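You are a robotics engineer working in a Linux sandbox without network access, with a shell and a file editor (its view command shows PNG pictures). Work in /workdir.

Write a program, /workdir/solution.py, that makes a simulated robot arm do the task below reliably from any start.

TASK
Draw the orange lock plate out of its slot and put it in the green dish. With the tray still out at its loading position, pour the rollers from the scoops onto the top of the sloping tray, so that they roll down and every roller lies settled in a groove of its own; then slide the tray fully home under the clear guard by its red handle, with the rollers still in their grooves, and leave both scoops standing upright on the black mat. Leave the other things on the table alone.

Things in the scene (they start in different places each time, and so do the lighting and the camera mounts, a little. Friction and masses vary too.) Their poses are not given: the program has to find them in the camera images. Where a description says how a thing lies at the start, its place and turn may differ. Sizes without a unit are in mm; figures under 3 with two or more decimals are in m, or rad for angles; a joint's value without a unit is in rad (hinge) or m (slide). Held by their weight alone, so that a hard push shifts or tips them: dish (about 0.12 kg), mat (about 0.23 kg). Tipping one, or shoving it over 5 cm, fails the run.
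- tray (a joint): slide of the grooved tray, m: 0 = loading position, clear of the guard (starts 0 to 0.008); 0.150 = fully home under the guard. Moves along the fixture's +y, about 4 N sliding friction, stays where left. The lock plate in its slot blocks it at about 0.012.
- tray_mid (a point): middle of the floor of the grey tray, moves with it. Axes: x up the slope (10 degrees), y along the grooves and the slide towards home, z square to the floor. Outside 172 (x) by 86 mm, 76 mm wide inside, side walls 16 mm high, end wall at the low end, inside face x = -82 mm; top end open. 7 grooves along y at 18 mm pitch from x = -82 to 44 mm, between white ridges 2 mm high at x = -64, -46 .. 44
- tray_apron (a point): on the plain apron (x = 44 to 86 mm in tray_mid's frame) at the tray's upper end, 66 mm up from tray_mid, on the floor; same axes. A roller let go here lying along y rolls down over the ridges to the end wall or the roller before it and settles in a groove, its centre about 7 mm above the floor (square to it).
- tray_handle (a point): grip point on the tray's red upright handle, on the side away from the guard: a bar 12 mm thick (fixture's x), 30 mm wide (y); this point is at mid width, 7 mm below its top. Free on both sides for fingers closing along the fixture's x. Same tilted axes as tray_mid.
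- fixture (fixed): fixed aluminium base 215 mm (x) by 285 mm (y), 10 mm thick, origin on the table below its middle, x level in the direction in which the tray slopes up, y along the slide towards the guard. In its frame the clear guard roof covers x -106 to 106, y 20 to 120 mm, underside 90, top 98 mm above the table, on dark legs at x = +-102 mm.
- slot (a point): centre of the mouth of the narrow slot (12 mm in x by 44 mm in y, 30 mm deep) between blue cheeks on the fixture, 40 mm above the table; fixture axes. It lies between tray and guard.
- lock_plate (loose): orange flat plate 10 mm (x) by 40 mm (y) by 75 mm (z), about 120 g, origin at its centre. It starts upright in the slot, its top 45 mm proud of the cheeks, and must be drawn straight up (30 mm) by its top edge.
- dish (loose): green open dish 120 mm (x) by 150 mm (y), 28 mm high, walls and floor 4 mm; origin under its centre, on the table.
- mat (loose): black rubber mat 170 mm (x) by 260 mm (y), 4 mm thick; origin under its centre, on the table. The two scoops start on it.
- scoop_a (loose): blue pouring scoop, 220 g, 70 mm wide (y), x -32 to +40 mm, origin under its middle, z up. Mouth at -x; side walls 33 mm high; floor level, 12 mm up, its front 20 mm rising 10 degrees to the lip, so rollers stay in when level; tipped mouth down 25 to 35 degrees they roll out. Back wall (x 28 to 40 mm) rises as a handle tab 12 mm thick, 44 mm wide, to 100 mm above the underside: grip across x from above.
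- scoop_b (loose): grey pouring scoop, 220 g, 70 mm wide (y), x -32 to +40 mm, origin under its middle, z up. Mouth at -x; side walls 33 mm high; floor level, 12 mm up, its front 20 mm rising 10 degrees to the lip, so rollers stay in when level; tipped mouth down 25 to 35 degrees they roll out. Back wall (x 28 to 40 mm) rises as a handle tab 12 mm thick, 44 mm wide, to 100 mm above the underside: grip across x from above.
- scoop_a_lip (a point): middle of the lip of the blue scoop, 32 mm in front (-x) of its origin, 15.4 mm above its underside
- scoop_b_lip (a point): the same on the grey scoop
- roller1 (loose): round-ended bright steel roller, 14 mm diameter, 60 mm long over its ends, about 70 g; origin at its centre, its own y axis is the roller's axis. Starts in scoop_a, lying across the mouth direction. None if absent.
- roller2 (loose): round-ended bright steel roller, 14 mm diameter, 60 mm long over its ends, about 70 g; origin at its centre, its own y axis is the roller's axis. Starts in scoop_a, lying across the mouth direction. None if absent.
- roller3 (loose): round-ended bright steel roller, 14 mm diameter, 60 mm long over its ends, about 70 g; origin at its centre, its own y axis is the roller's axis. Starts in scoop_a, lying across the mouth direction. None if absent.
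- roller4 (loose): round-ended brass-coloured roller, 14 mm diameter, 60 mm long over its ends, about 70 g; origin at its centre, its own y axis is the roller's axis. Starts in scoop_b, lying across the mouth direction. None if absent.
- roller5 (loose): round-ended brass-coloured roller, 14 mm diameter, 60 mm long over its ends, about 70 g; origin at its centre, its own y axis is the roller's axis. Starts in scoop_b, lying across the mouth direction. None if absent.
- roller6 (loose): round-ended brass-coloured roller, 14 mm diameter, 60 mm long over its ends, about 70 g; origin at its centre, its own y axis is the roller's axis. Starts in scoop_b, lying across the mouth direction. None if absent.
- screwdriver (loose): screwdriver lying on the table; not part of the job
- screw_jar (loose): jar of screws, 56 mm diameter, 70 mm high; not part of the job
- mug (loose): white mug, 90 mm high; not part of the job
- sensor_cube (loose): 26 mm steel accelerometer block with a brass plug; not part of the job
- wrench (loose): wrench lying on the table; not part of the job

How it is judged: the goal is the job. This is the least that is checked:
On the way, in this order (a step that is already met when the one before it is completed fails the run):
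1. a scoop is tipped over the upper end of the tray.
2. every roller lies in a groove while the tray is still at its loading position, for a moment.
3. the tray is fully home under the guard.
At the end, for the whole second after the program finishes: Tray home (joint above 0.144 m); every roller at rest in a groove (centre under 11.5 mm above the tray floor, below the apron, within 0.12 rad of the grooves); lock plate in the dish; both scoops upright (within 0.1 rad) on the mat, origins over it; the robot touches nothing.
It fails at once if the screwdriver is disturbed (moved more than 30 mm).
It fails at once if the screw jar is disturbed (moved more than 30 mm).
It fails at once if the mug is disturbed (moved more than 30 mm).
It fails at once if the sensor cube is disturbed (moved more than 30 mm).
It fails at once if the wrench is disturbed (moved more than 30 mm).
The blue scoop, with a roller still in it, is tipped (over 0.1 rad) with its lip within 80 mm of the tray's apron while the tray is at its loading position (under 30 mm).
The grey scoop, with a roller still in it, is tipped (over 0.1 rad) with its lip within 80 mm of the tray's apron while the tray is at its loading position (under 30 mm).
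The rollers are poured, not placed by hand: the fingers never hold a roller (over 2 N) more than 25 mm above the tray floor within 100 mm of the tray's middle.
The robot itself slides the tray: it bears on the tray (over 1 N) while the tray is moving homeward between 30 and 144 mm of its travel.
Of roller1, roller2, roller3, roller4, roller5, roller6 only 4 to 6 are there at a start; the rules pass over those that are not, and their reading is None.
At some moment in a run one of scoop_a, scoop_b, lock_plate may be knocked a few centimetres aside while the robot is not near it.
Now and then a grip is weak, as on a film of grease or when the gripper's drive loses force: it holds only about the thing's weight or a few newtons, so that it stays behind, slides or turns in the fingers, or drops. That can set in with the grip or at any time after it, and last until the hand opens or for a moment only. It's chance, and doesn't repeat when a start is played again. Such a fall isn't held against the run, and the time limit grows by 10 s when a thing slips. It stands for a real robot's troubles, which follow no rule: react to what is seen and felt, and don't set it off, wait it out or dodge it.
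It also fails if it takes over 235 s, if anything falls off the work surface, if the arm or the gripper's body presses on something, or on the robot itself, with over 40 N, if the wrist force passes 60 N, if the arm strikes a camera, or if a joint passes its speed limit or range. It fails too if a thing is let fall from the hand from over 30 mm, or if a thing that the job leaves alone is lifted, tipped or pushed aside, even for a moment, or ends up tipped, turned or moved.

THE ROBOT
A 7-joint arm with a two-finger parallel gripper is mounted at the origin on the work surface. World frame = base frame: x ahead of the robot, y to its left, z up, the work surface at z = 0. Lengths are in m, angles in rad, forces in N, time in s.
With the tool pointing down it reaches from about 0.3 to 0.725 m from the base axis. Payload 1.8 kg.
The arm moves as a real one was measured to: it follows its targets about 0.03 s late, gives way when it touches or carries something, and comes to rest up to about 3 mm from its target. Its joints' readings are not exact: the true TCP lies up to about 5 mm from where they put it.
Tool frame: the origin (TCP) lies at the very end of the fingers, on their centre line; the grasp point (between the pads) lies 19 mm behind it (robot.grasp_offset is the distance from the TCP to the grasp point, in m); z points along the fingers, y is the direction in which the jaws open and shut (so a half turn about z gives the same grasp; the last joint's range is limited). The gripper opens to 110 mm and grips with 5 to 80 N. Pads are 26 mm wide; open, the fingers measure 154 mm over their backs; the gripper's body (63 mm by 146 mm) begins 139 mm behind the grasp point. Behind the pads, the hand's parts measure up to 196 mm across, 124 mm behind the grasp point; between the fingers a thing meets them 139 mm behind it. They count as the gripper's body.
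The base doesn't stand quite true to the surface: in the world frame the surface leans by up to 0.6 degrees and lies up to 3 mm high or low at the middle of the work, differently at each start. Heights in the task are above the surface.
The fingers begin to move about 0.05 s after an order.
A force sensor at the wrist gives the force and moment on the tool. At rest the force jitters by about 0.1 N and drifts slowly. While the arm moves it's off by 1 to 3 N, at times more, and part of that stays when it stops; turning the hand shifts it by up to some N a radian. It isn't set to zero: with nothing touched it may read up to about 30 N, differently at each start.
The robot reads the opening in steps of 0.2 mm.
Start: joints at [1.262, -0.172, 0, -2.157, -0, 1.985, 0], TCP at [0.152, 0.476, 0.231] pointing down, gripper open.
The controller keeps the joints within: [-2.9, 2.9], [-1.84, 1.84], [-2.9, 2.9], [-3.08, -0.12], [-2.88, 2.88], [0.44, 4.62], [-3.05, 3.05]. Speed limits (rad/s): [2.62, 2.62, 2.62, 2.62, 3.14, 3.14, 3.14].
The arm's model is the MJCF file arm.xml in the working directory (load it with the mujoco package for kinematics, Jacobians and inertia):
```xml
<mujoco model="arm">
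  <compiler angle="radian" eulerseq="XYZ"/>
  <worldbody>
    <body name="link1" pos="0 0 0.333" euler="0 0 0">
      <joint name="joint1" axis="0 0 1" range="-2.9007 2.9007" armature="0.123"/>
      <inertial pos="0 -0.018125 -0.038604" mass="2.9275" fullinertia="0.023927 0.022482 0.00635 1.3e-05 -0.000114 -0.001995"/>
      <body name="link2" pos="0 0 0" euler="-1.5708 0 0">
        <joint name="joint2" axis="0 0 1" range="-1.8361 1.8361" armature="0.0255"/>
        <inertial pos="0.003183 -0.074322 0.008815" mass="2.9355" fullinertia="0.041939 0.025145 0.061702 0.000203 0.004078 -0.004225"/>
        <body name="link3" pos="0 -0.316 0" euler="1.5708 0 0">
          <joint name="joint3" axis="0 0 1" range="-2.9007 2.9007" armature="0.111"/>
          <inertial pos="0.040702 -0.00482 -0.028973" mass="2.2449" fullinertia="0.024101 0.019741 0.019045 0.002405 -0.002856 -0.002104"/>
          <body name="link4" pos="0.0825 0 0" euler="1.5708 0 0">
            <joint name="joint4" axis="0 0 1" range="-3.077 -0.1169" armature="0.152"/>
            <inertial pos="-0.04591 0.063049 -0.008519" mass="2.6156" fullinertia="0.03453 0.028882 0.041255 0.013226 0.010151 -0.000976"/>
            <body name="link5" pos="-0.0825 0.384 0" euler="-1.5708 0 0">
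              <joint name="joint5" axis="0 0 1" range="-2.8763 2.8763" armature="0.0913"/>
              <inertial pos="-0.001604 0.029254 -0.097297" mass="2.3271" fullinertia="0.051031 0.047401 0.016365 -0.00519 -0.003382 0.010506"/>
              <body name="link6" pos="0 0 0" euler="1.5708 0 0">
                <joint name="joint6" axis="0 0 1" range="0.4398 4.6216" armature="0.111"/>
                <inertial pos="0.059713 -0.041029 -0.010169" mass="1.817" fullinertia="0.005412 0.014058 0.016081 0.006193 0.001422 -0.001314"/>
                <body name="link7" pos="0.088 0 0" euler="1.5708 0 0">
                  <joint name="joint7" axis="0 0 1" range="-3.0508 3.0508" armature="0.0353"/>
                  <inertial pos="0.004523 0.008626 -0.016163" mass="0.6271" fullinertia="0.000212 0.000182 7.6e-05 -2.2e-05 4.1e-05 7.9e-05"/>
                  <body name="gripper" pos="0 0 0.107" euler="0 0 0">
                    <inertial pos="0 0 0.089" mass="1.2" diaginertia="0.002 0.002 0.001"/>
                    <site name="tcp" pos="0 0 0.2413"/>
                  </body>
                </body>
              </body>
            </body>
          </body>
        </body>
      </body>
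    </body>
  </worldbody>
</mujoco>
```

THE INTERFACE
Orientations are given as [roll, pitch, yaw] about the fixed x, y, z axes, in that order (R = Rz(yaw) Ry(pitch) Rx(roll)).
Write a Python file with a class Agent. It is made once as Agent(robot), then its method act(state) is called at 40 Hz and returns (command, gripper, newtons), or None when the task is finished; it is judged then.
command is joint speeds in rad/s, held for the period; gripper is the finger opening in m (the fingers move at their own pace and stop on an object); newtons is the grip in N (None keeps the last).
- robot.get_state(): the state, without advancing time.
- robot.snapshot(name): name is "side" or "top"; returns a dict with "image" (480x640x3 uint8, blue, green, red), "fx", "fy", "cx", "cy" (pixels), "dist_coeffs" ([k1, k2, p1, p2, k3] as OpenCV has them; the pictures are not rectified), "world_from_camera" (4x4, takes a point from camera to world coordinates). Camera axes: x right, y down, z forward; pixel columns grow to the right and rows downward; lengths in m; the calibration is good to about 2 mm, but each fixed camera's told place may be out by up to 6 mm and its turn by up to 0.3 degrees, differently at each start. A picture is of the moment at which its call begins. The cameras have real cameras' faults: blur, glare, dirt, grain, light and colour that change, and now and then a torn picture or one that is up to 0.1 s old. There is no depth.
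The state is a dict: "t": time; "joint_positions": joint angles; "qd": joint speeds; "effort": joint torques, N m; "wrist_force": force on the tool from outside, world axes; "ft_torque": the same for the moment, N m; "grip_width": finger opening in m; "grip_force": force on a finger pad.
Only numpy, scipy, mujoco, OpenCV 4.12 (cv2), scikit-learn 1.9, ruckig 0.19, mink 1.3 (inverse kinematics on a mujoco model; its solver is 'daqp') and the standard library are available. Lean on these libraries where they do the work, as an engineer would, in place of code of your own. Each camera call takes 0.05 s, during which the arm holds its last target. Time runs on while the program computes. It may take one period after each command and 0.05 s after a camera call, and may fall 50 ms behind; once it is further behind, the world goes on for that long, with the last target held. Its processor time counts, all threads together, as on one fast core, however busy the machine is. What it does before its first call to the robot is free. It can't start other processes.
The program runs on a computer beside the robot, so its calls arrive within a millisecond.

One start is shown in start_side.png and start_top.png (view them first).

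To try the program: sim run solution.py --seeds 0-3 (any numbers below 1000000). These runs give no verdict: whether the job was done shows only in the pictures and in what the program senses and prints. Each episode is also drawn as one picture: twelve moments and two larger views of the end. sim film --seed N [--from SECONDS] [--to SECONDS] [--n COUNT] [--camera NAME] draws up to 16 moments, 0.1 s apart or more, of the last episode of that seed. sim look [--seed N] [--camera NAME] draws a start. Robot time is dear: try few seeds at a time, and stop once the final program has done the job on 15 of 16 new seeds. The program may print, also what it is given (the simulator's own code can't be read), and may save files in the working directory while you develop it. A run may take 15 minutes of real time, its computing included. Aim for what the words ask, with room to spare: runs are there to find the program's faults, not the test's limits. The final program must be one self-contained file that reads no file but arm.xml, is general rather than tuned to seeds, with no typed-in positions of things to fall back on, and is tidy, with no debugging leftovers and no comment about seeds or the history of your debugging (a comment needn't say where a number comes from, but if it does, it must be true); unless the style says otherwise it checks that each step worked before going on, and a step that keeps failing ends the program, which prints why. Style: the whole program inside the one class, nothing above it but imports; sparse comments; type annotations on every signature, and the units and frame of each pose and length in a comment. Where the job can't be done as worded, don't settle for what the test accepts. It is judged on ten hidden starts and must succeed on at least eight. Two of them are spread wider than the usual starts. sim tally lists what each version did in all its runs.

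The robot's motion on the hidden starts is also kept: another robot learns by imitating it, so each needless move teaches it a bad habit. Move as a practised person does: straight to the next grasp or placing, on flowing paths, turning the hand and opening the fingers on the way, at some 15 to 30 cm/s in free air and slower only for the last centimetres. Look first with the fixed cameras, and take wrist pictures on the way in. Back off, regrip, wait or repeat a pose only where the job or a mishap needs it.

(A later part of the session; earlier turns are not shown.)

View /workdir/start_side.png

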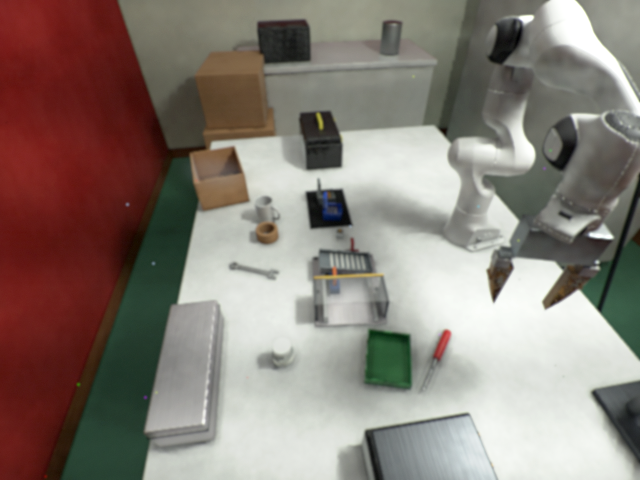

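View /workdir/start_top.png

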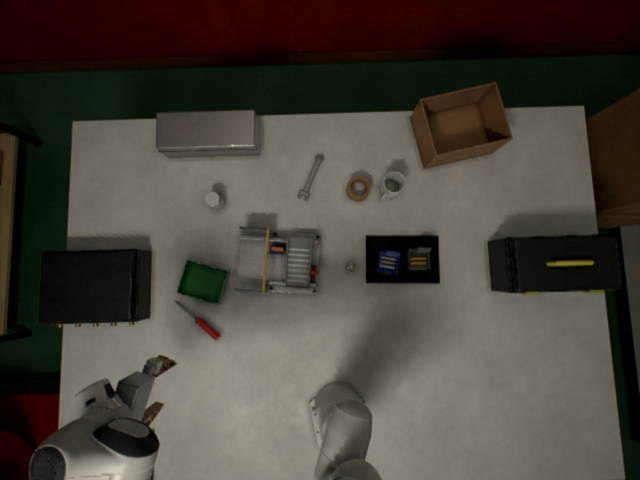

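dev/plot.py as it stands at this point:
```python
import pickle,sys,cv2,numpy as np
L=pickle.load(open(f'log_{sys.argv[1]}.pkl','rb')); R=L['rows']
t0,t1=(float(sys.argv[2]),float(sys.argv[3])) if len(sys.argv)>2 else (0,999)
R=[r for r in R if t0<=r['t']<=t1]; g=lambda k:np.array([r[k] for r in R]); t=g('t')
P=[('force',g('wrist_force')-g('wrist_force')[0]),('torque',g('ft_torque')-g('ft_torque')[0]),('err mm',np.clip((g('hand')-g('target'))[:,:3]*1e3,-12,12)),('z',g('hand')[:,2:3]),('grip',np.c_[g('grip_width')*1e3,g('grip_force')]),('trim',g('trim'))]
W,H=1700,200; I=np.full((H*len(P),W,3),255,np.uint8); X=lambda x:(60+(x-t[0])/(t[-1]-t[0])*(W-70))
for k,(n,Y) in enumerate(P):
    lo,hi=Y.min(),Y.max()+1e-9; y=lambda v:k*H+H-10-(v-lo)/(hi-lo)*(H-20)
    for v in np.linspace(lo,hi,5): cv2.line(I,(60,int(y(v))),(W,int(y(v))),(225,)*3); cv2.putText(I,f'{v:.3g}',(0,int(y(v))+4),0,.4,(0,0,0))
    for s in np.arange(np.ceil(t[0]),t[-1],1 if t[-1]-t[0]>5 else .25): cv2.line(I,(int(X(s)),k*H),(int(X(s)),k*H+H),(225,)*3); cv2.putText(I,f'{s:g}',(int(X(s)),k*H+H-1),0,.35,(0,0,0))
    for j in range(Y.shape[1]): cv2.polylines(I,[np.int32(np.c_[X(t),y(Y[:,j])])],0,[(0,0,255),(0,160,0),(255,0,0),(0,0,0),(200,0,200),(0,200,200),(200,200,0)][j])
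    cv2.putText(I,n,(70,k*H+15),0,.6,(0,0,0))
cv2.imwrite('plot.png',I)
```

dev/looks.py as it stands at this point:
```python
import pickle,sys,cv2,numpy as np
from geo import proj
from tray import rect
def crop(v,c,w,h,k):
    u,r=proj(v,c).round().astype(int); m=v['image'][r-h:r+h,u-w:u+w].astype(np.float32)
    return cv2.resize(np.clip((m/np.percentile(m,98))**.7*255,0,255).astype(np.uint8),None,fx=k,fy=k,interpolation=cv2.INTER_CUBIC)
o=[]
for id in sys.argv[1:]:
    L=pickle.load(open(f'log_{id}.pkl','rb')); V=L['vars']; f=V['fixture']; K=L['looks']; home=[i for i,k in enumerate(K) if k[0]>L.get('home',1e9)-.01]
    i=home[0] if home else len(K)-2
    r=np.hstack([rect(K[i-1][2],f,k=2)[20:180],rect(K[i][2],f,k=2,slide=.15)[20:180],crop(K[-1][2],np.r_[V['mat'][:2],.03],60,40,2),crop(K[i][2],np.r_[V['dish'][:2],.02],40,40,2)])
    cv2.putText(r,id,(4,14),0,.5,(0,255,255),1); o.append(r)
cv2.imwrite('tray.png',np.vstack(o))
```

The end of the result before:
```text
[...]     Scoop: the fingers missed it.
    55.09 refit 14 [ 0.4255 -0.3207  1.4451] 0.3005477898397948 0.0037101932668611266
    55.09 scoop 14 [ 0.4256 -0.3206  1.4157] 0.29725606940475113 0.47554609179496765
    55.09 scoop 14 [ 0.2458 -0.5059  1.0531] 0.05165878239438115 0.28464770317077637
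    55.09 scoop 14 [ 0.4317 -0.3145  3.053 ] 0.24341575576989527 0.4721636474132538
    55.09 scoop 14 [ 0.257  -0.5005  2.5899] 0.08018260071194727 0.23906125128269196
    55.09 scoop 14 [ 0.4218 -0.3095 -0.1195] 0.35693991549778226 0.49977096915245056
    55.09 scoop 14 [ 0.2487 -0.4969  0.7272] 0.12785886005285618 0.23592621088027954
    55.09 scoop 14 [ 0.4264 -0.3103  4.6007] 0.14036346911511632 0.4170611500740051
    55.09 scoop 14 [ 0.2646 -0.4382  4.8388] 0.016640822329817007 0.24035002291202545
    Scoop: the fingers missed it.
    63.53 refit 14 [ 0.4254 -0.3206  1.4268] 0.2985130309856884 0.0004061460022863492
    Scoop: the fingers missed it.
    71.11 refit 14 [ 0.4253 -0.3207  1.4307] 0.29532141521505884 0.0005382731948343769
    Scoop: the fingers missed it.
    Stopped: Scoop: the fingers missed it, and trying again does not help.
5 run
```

```bash
cd /workdir/dev; cat > last.py <<'E'
import pickle,sys,cv2,numpy as np
from looks0 import crop
o=[]
for a in sys.argv[1:]:
    id,_,t=a.partition('@'); L=pickle.load(open(f'log_{id}.pkl','rb')); V=L['vars']; K=L['looks']
    k=min(K,key=lambda k:abs(k[0]-float(t or 1e3)))
    o.append(crop(k[2],np.r_[(V['mat'][:2]*.6+V['fixture'][:2]*.4),.03],140,70,3))
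if len(o)%2:o.append(o[0]*0)
cv2.imwrite('t1.png',np.vstack([np.hstack(o[i:i+2]) for i in range(0,len(o),2)]))
E
head -5 looks.py > looks0.py; sed -n 6p looks.py >> looks0.py; python last.py 4400660 4490177 4449938@46 4449938@55 4734104@24 4449938@29; python plot.py 4449938 33 44
```

View /workdir/dev/t1.png

View /workdir/dev/plot.png

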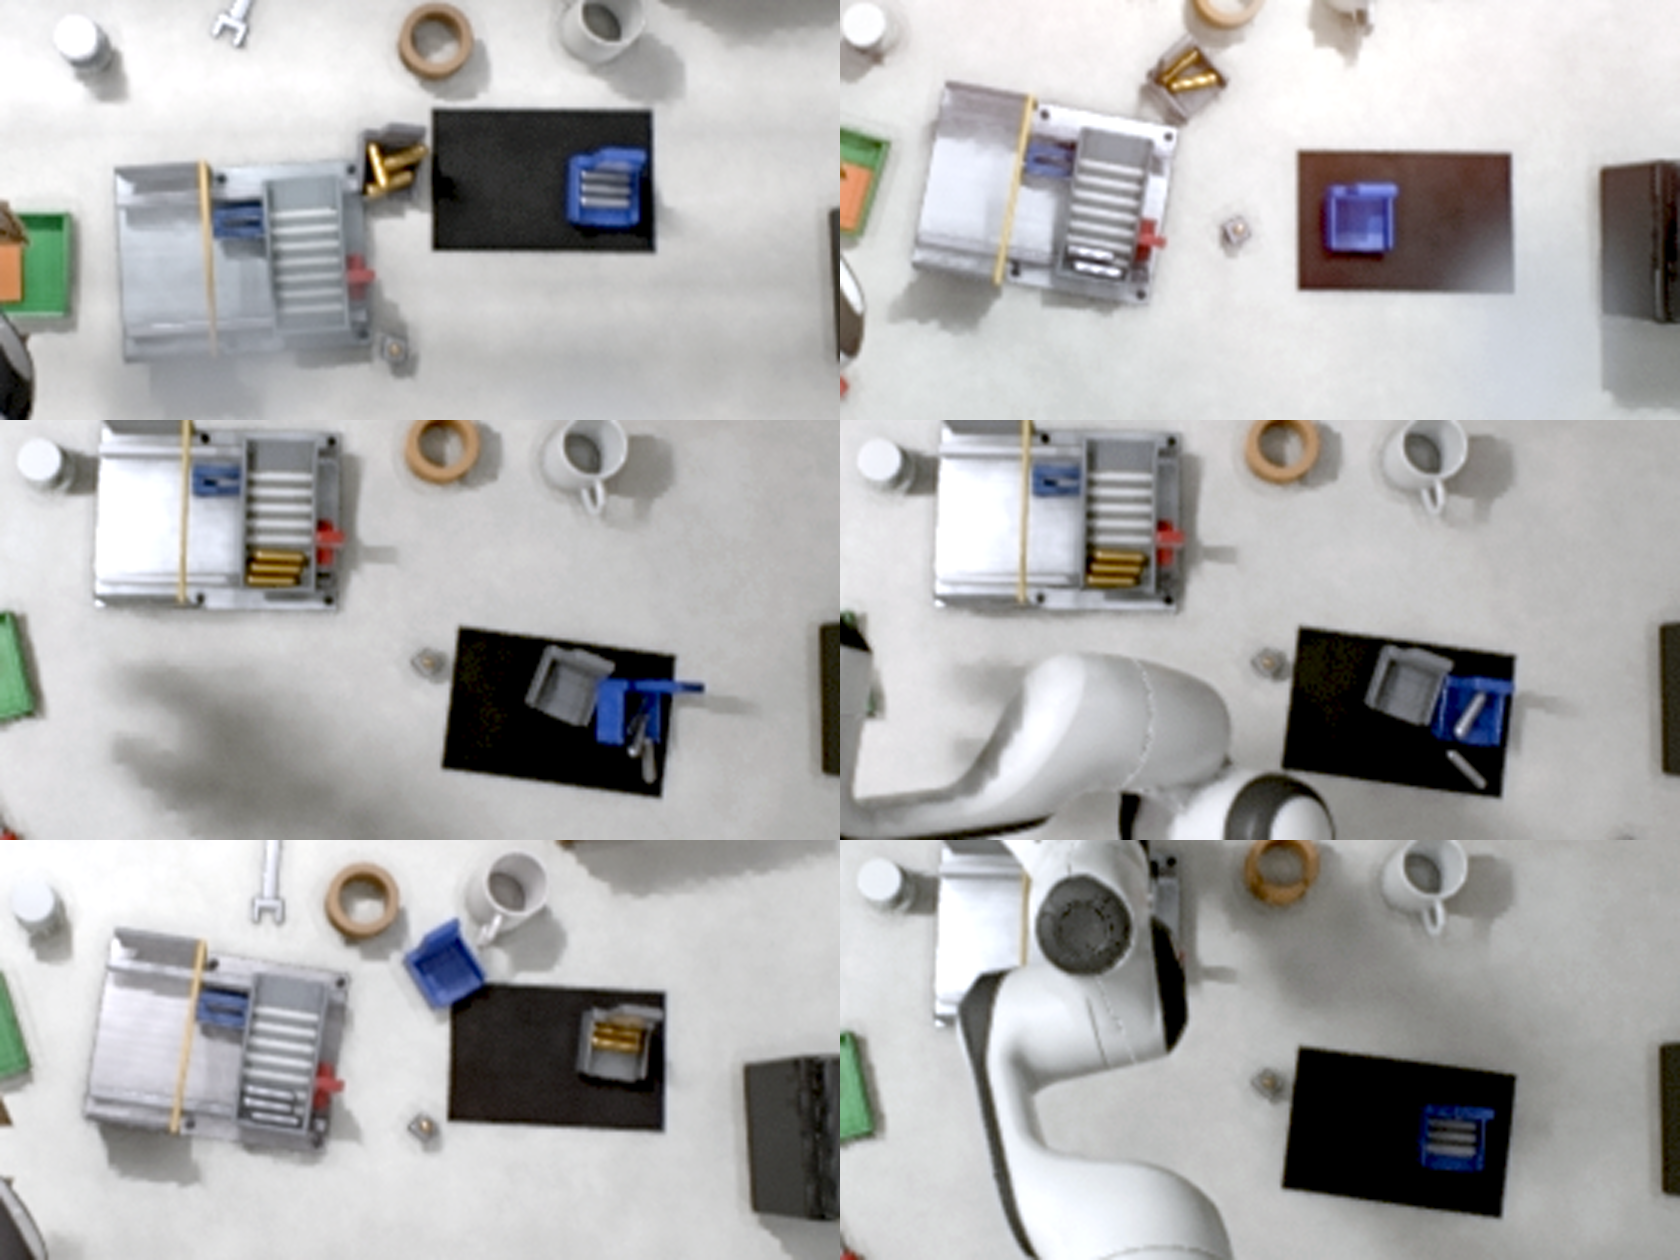

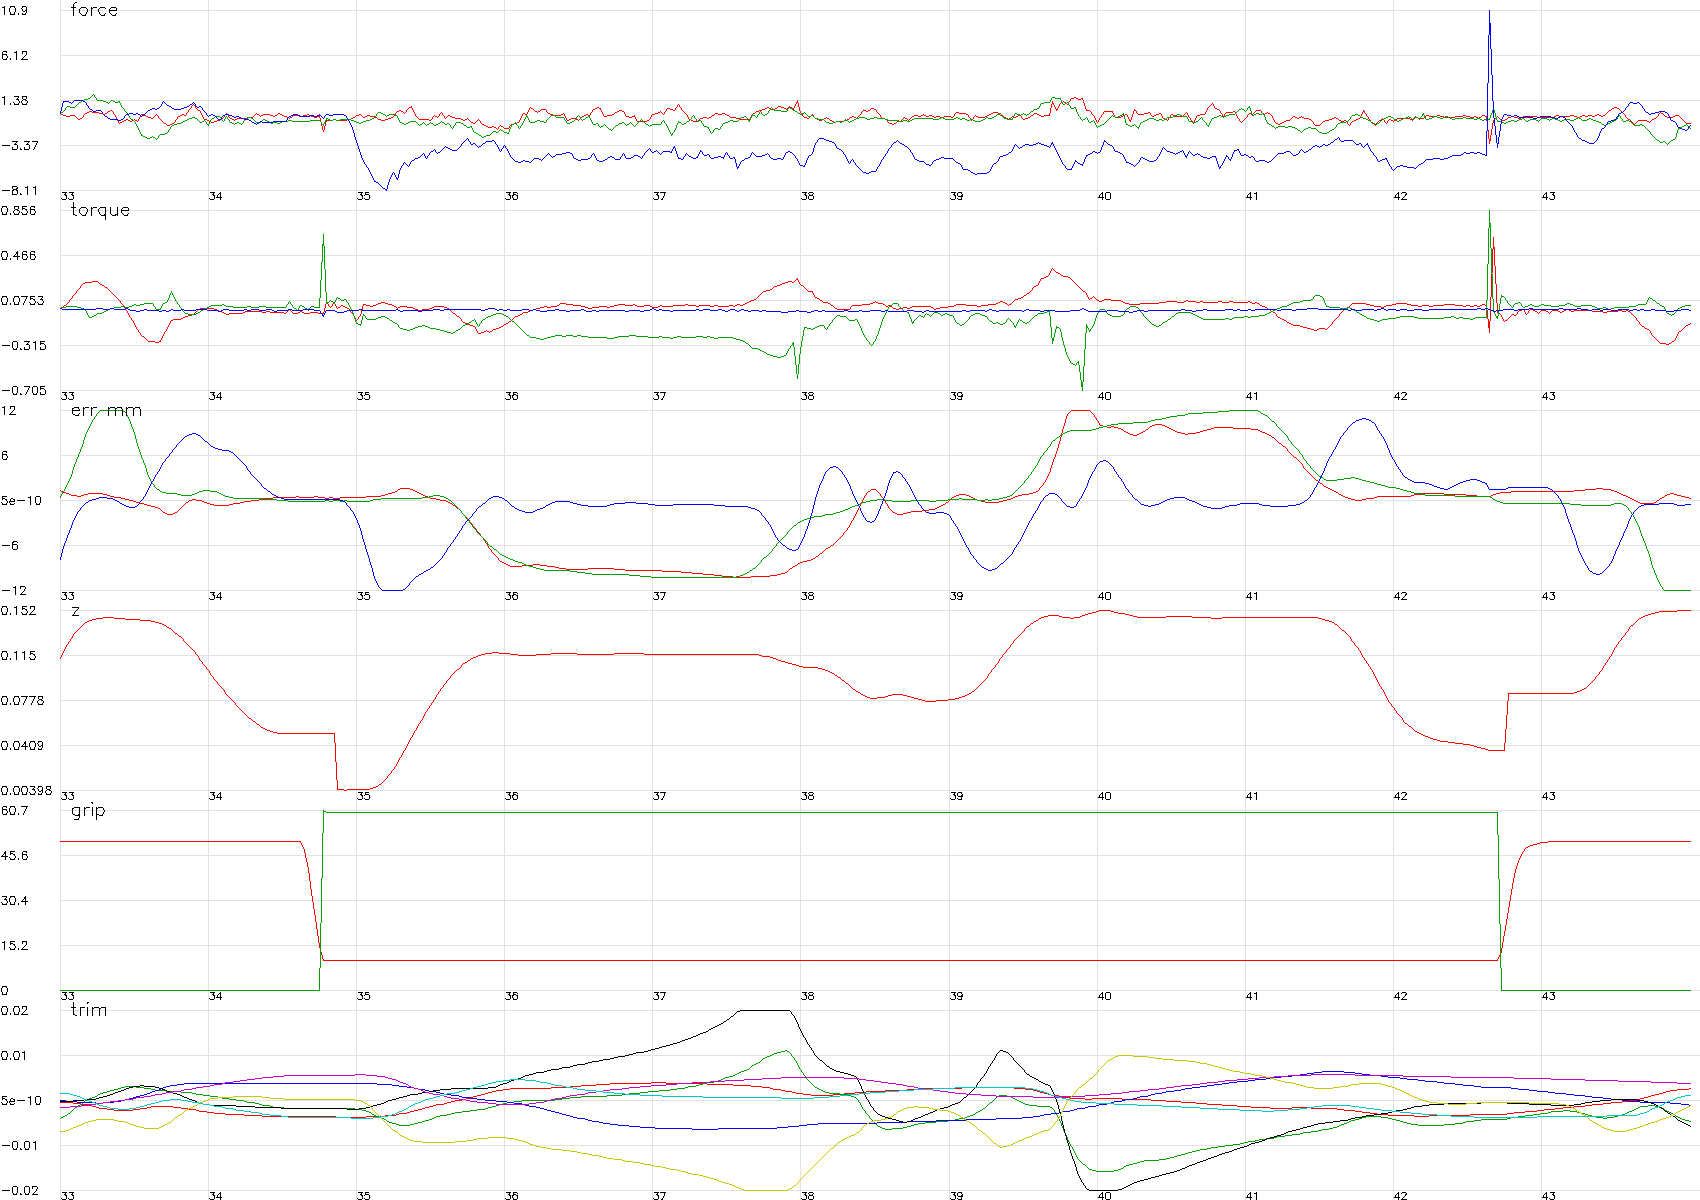

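```bash
cd /workdir/dev; python - <<'E'
import pickle,numpy as np,glob,os
np.set_printoptions(precision=3,suppress=True,linewidth=200)
L=pickle.load(open(f'log_4449938.pkl','rb')); R=L['rows']; q=np.array([r['qp'] for r in R]); t=np.array([r['t'] for r in R]); v=np.diff(q,axis=0)/.025
print(L['vars'])
for i in np.flatnonzero((t>36.8)&(t<40.3)|(t>24.5)&(t<30))[::6]: print(round(t[i],2),q[i],v[i].round(2),(R[i]['hand']-R[i]['target'])[:3]*1e3,R[i]['target'][[0,1,2,4]])
F=[]
for f in glob.glob('log_*.pkl'):
    L=pickle.load(open(f,'rb')); V=L['vars']
    if V.get('mat') is not None: F.append(np.r_[V['fixture'][:3],V['mat'],max(r['qp'][3] for r in L['rows'] if 'qp' in r) if 'qp' in L['rows'][0] else 0])
F=np.array(F); print(F[np.argsort(F[:,0])])
E
```

```text
{'fixture': array([0.64 , 0.179, 0.005, 0.006]), 'mat': array([ 0.423, -0.235, -0.115]), 'dish': array([0.444, 0.461, 0.266]), 'scoops': {14: array([ 0.426, -0.321,  1.416]), 4: array([ 0.43 , -0.176, -0.115])}, 'bias': array([0.002, 0.   , 0.   ])}
24.52 [ 0.124  0.98  -0.    -0.706 -0.     1.688 -1.452] [ 0.   -0.22  0.   -0.46 -0.    0.28  0.  ] [-1.509 -0.48   0.178] [ 0.716  0.096  0.084 -0.003]
24.68 [ 0.124  0.954 -0.    -0.761 -0.001  1.723 -1.452] [ 0.   -0.15 -0.   -0.34 -0.    0.22  0.  ] [ 0.413  0.076 -1.15 ] [ 0.716  0.096  0.08  -0.008]
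24.82 [ 0.124  0.933 -0.    -0.808 -0.001  1.754 -1.451] [ 0.   -0.13 -0.   -0.29 -0.    0.2   0.  ] [-1.704 -0.207  4.277] [ 0.716  0.096  0.077 -0.012]
24.98 [ 0.124  0.915 -0.    -0.849 -0.002  1.782 -1.451] [ 0.   -0.11 -0.   -0.26 -0.    0.18  0.  ] [-0.466 -0.323  0.013] [ 0.716  0.096  0.073 -0.017]
25.12 [ 0.125  0.9   -0.    -0.886 -0.003  1.809 -1.451] [ 0.   -0.09 -0.   -0.23 -0.    0.17  0.  ] [-0.087 -0.19   0.027] [ 0.716  0.096  0.069 -0.022]
25.28 [ 0.125  0.886 -0.    -0.92  -0.003  1.834 -1.45 ] [ 0.   -0.08 -0.   -0.22 -0.    0.16  0.  ] [-0.677 -0.262  2.728] [ 0.716  0.096  0.065 -0.027]
25.42 [ 0.125  0.877 -0.    -0.941 -0.004  1.849 -1.45 ] [ 0.   -0.09 -0.   -0.15 -0.    0.1   0.  ] [-0.478 -0.396  0.987] [ 0.716  0.096  0.064 -0.031]
25.58 [ 0.126  0.856 -0.    -0.979 -0.005  1.874 -1.449] [ 0.01 -0.22 -0.   -0.38 -0.01  0.25  0.01] [-0.325 -0.231  0.64 ] [ 0.716  0.096  0.064 -0.039]
25.72 [ 0.127  0.817 -0.    -1.048 -0.007  1.92  -1.447] [ 0.01 -0.31 -0.   -0.55 -0.02  0.38  0.02] [ 0.419 -0.387  0.188] [ 0.716  0.096  0.064 -0.056]
25.88 [ 0.128  0.772 -0.    -1.126 -0.01   1.976 -1.444] [ 0.01 -0.26  0.   -0.45 -0.02  0.33  0.02] [ 0.523 -0.147 -0.489] [ 0.716  0.096  0.065 -0.078]
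26.02 [ 0.129  0.738 -0.    -1.185 -0.013  2.019 -1.442] [ 0.01 -0.18  0.   -0.32 -0.02  0.24  0.01] [-0.513 -0.02  -0.301] [ 0.716  0.096  0.065 -0.097]
26.18 [ 0.13   0.715 -0.    -1.227 -0.015  2.051 -1.44 ] [ 0.   -0.12  0.   -0.22 -0.01  0.17  0.01] [-0.558 -0.253 -0.363] [ 0.716  0.096  0.065 -0.111]
26.32 [ 0.13   0.698 -0.    -1.258 -0.017  2.075 -1.438] [ 0.   -0.11 -0.   -0.2  -0.01  0.16  0.01] [-0.513 -0.273 -0.787] [ 0.716  0.096  0.065 -0.121]
26.48 [ 0.131  0.681 -0.    -1.287 -0.019  2.099 -1.437] [ 0.   -0.11 -0.   -0.19 -0.01  0.16  0.01] [-0.231 -0.177 -0.436] [ 0.716  0.096  0.065 -0.132]
26.62 [ 0.131  0.666 -0.    -1.316 -0.021  2.122 -1.435] [ 0.   -0.1  -0.   -0.19 -0.01  0.15  0.01] [-0.332 -0.238 -0.223] [ 0.716  0.096  0.065 -0.142]
26.78 [ 0.132  0.65  -0.    -1.343 -0.023  2.145 -1.433] [ 0.   -0.1  -0.   -0.18 -0.01  0.15  0.01] [-0.024 -0.169 -0.001] [ 0.716  0.096  0.065 -0.153]
26.92 [ 0.132  0.636 -0.    -1.37  -0.025  2.167 -1.431] [ 0.   -0.1  -0.   -0.18 -0.01  0.15  0.01] [-0.124 -0.081  0.385] [ 0.716  0.096  0.065 -0.163]
27.08 [ 0.133  0.621 -0.    -1.396 -0.027  2.19  -1.429] [ 0.   -0.09 -0.   -0.17 -0.01  0.15  0.01] [-0.134 -0.088  0.468] [ 0.716  0.096  0.065 -0.174]
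27.22 [ 0.133  0.607 -0.    -1.422 -0.029  2.211 -1.427] [ 0.   -0.09 -0.   -0.17 -0.01  0.15  0.01] [-0.113 -0.057  0.114] [ 0.716  0.096  0.065 -0.184]
27.38 [ 0.134  0.594 -0.    -1.446 -0.031  2.233 -1.425] [ 0.   -0.09 -0.   -0.16 -0.02  0.14  0.01] [-0.114 -0.013  0.128] [ 0.716  0.096  0.065 -0.195]
27.52 [ 0.134  0.581 -0.    -1.471 -0.034  2.255 -1.423] [ 0.   -0.09 -0.   -0.16 -0.02  0.14  0.02] [-0.129  0.007  0.185] [ 0.716  0.096  0.065 -0.205]
27.68 [ 0.135  0.568 -0.    -1.494 -0.036  2.276 -1.42 ] [ 0.   -0.08 -0.   -0.16 -0.02  0.14  0.02] [-0.141  0.023 -0.009] [ 0.716  0.096  0.065 -0.216]
27.82 [ 0.135  0.556 -0.    -1.517 -0.039  2.297 -1.418] [ 0.   -0.08 -0.   -0.15 -0.02  0.14  0.02] [0.028 0.009 0.091] [ 0.716  0.096  0.065 -0.226]
27.98 [ 0.136  0.544 -0.    -1.54  -0.042  2.318 -1.415] [ 0.   -0.09 -0.   -0.17 -0.02  0.16  0.02] [-0.071  0.023  0.61 ] [ 0.716  0.096  0.065 -0.237]
28.12 [ 0.137  0.523 -0.    -1.579 -0.047  2.355 -1.41 ] [ 0.01 -0.2  -0.   -0.38 -0.05  0.36  0.05] [0.26  0.033 0.201] [ 0.716  0.096  0.065 -0.255]
28.28 [ 0.139  0.488 -0.001 -1.647 -0.057  2.421 -1.4  ] [ 0.01 -0.29 -0.   -0.56 -0.1   0.56  0.09] [1.099 0.205 0.376] [ 0.716  0.096  0.065 -0.289]
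28.42 [ 0.14   0.442 -0.001 -1.739 -0.075  2.515 -1.383] [ 0.01 -0.3  -0.   -0.63 -0.15  0.66  0.14] [0.56  0.323 0.88 ] [ 0.716  0.096  0.065 -0.338]
28.58 [ 0.142  0.399 -0.002 -1.829 -0.101  2.613 -1.359] [ 0.   -0.24 -0.   -0.52 -0.18  0.58  0.17] [-0.156  0.083  0.438] [ 0.716  0.096  0.065 -0.39 ]
28.72 [ 0.141  0.371 -0.002 -1.892 -0.126  2.685 -1.335] [-0.01 -0.12  0.   -0.28 -0.14  0.33  0.13] [-1.117 -0.082 -0.28 ] [ 0.716  0.096  0.065 -0.429]
28.88 [ 0.14   0.358 -0.001 -1.921 -0.141  2.72  -1.321] [-0.01 -0.03  0.01 -0.08 -0.05  0.09  0.04] [-1.511 -0.211 -0.658] [ 0.716  0.096  0.065 -0.448]
29.08 [ 0.139  0.357  0.    -1.922 -0.143  2.721 -1.319] [-0.    0.01  0.01  0.08  0.04 -0.11 -0.04] [-1.489 -0.22  -1.007] [ 0.716  0.096  0.066 -0.449]
29.22 [ 0.138  0.362  0.002 -1.891 -0.127  2.677 -1.335] [ 0.    0.07  0.01  0.41  0.19 -0.56 -0.18] [-1.307 -0.512 -4.37 ] [ 0.716  0.096  0.071 -0.431]
29.38 [ 0.139  0.38   0.002 -1.806 -0.095  2.565 -1.366] [ 0.    0.2  -0.    0.81  0.23 -1.   -0.22] [-2.104 -0.692 -6.421] [ 0.716  0.096  0.084 -0.385]
29.52 [ 0.138  0.414  0.001 -1.68  -0.065  2.413 -1.395] [-0.03  0.19 -0.01  0.69  0.14 -0.86 -0.15] [-1.036  0.337 -4.953] [ 0.716  0.096  0.101 -0.323]
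29.68 [ 0.13   0.425  0.    -1.616 -0.047  2.314 -1.416] [-0.11 -0.13 -0.01  0.    0.09 -0.37 -0.13] [ 4.951  5.666 -1.086] [ 0.708  0.089  0.112 -0.276]
29.82 [ 0.107  0.383 -0.001 -1.661 -0.036  2.288 -1.438] [-0.2  -0.46 -0.01 -0.63  0.07  0.02 -0.18] [12.152  8.773 -0.916] [ 0.687  0.072  0.116 -0.246]
29.98 [ 0.072  0.308 -0.001 -1.765 -0.025  2.291 -1.468] [-0.28 -0.52 -0.   -0.71  0.08 -0.   -0.24] [14.075  9.488 -0.036] [ 0.656  0.045  0.116 -0.219]
36.95 [-0.126  0.336  0.002 -1.687 -0.005  1.982 -1.669] [ 0.32  0.45 -0.    0.66  0.01 -0.22  0.28] [ -9.449 -10.181  -0.53 ] [ 0.565 -0.078  0.116  0.04 ]
37.1 [-0.078  0.406  0.002 -1.581 -0.003  1.947 -1.627] [ 0.3   0.5  -0.    0.77  0.01 -0.26  0.27] [ -9.485 -10.314  -0.702] [ 0.589 -0.05   0.116  0.04 ]
37.25 [-0.034  0.486  0.002 -1.458 -0.002  1.904 -1.589] [ 0.28  0.58 -0.    0.91  0.01 -0.33  0.25] [ -9.73  -10.333  -0.559] [ 0.614 -0.022  0.116  0.04 ]
37.4 [ 0.007  0.578  0.001 -1.31  -0.     1.849 -1.553] [ 0.26  0.69 -0.    1.11  0.01 -0.43  0.23] [ -9.979 -10.383  -0.661] [0.639 0.007 0.116 0.04 ]
37.55 [ 0.046  0.692  0.001 -1.123  0.001  1.775 -1.52 ] [ 0.24  0.87 -0.    1.47  0.01 -0.59  0.21] [-10.342 -10.321  -0.879] [0.663 0.035 0.116 0.04 ]
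37.7 [ 0.079  0.835  0.001 -0.88   0.003  1.676 -1.491] [ 0.19  0.98  0.01  1.7   0.   -0.67  0.17] [-10.225  -8.825  -1.324] [0.686 0.061 0.116 0.04 ]
37.85 [ 0.103  0.977  0.002 -0.632  0.002  1.581 -1.469] [ 0.11  0.08  0.01  0.07 -0.    0.17  0.1 ] [-9.932 -5.732 -5.338] [0.704 0.082 0.116 0.04 ]
38.0 [ 0.116  0.988  0.002 -0.63   0.002  1.607 -1.458] [ 0.05  0.09 -0.01  0.   -0.    0.16  0.04] [-8.316 -2.832 -5.875] [0.713 0.093 0.111 0.033]
38.15 [ 0.121  1.002  0.001 -0.63   0.001  1.627 -1.454] [ 0.02  0.1  -0.01  0.   -0.    0.11  0.01] [-6.871 -2.036  2.954] [0.716 0.096 0.1   0.019]
38.3 [ 0.122  1.015  0.    -0.63   0.     1.643 -1.453] [ 0.01 -0.3  -0.   -0.68 -0.01  0.42  0.  ] [-4.229 -1.317  3.033] [0.716 0.096 0.089 0.004]
38.45 [ 0.123  0.969 -0.    -0.73  -0.     1.702 -1.453] [ 0.   -0.16  0.   -0.34 -0.    0.21  0.  ] [ 1.002 -0.248 -2.839] [ 0.716  0.096  0.083 -0.004]
38.6 [ 0.123  0.946 -0.    -0.78  -0.001  1.735 -1.453] [ 0.   -0.14 -0.   -0.31 -0.    0.21  0.  ] [-1.136 -0.088  2.465] [ 0.716  0.096  0.079 -0.009]
38.75 [ 0.123  0.942 -0.    -0.788 -0.001  1.74  -1.452] [-0.  0.  0.  0. -0. -0.  0.] [-1.559 -0.114  1.153] [ 0.716  0.096  0.079 -0.01 ]
38.9 [ 0.123  0.942  0.    -0.788 -0.001  1.74  -1.452] [-0.    0.    0.    0.02  0.   -0.01 -0.  ] [-1.217 -0.159 -1.832] [ 0.716  0.096  0.079 -0.01 ]
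39.05 [ 0.123  0.945  0.    -0.772 -0.001  1.727 -1.453] [-0.    0.06  0.    0.28  0.   -0.22 -0.  ] [ 0.621  0.122 -3.533] [ 0.716  0.096  0.083 -0.01 ]
39.2 [ 0.123  0.964  0.    -0.701 -0.001  1.674 -1.453] [-0.    0.28  0.    0.86  0.   -0.59 -0.  ] [-0.116 -0.014 -8.469] [ 0.716  0.096  0.097 -0.009]
39.35 [ 0.123  0.971 -0.    -0.63  -0.001  1.614 -1.453] [-0.01 -0.2  -0.    0.    0.   -0.15 -0.01] [-0.231  0.173 -8.645] [ 0.716  0.096  0.121 -0.008]
39.5 [ 0.12   0.946 -0.    -0.63  -0.     1.592 -1.455] [-0.05 -0.12  0.    0.    0.   -0.15 -0.04] [ 0.682  2.133 -4.638] [ 0.714  0.093  0.139 -0.006]
39.65 [ 0.108  0.916 -0.    -0.661 -0.     1.583 -1.464] [-0.13 -0.98 -0.   -1.7   0.    0.66 -0.09] [2.5   6.496 0.415] [ 0.705  0.083  0.146 -0.006]
39.8 [ 0.083  0.769 -0.001 -0.916 -0.     1.683 -1.483] [-0.22 -1.   -0.   -1.7   0.    0.67 -0.17] [11.336  9.116 -0.837] [ 0.688  0.063  0.146 -0.005]
39.95 [ 0.045  0.616 -0.002 -1.171  0.001  1.786 -1.512] [-0.29 -1.03 -0.01 -1.7   0.    0.72 -0.23] [12.266  9.293  2.872] [ 0.663  0.033  0.146 -0.005]
40.1 [-0.002  0.479 -0.002 -1.393  0.001  1.877 -1.549] [-0.33 -0.72 -0.   -1.12  0.    0.4  -0.27] [ 9.764 10.068  4.491] [ 0.634 -0.     0.146 -0.005]
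40.25 [-0.053  0.378 -0.002 -1.547  0.001  1.929 -1.591] [-0.36 -0.61 -0.   -0.91  0.    0.3  -0.3 ] [ 8.638 10.276  0.253] [ 0.605 -0.035  0.146 -0.004]
[[ 0.421  0.019  0.178  0.475 -0.347 -0.099 -1.7  ]
 [ 0.463  0.048 -0.054  0.529 -0.276  0.008 -1.606]
 [ 0.485  0.134  0.055  0.571 -0.226 -0.019 -1.785]
 [ 0.485  0.178  0.112  0.463 -0.37  -0.06  -1.657]
 [ 0.491  0.12  -0.159  0.465 -0.322  0.004 -1.76 ]
 [ 0.494  0.113 -0.172  0.589 -0.266 -0.006 -1.484]
 [ 0.497  0.214 -0.17   0.566 -0.242  0.047 -1.502]
 [ 0.498  0.138 -0.181  0.488 -0.349 -0.014 -1.504]
 [ 0.498  0.018  0.007  0.502 -0.342  0.079 -1.505]
 [ 0.509  0.039 -0.164  0.523 -0.34   0.119 -1.479]
 [ 0.516 -0.009 -0.11   0.431 -0.371  0.13  -1.605]
 [ 0.52   0.09   0.031  0.559 -0.254 -0.044 -1.408]
 [ 0.529 -0.044 -0.063  0.462 -0.392  0.034 -1.494]
 [ 0.531  0.114 -0.092  0.463 -0.233 -0.019 -1.54 ]
 [ 0.533  0.175 -0.094  0.496 -0.169  0.003 -1.377]
 [ 0.535  0.031 -0.147  0.54  -0.296 -0.093 -1.39 ]
 [ 0.543  0.111  0.106  0.575 -0.279 -0.044 -1.366]
 [ 0.548 -0.011 -0.052  0.566 -0.336 -0.109 -1.369]
 [ 0.564  0.119 -0.175  0.479 -0.264  0.113 -1.414]
 [ 0.574  0.068 -0.134  0.435 -0.369 -0.008 -1.369]
 [ 0.578  0.089 -0.166  0.555 -0.326 -0.068 -1.324]
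 [ 0.597  0.141 -0.187  0.499 -0.221  0.041 -1.188]
 [ 0.627  0.145  0.147  0.521 -0.277 -0.054 -0.63 ]
 [ 0.64   0.179  0.005  0.423 -0.235 -0.115 -0.63 ]
 [ 0.669  0.18  -0.198  0.524 -0.171  0.09  -0.63 ]]
```

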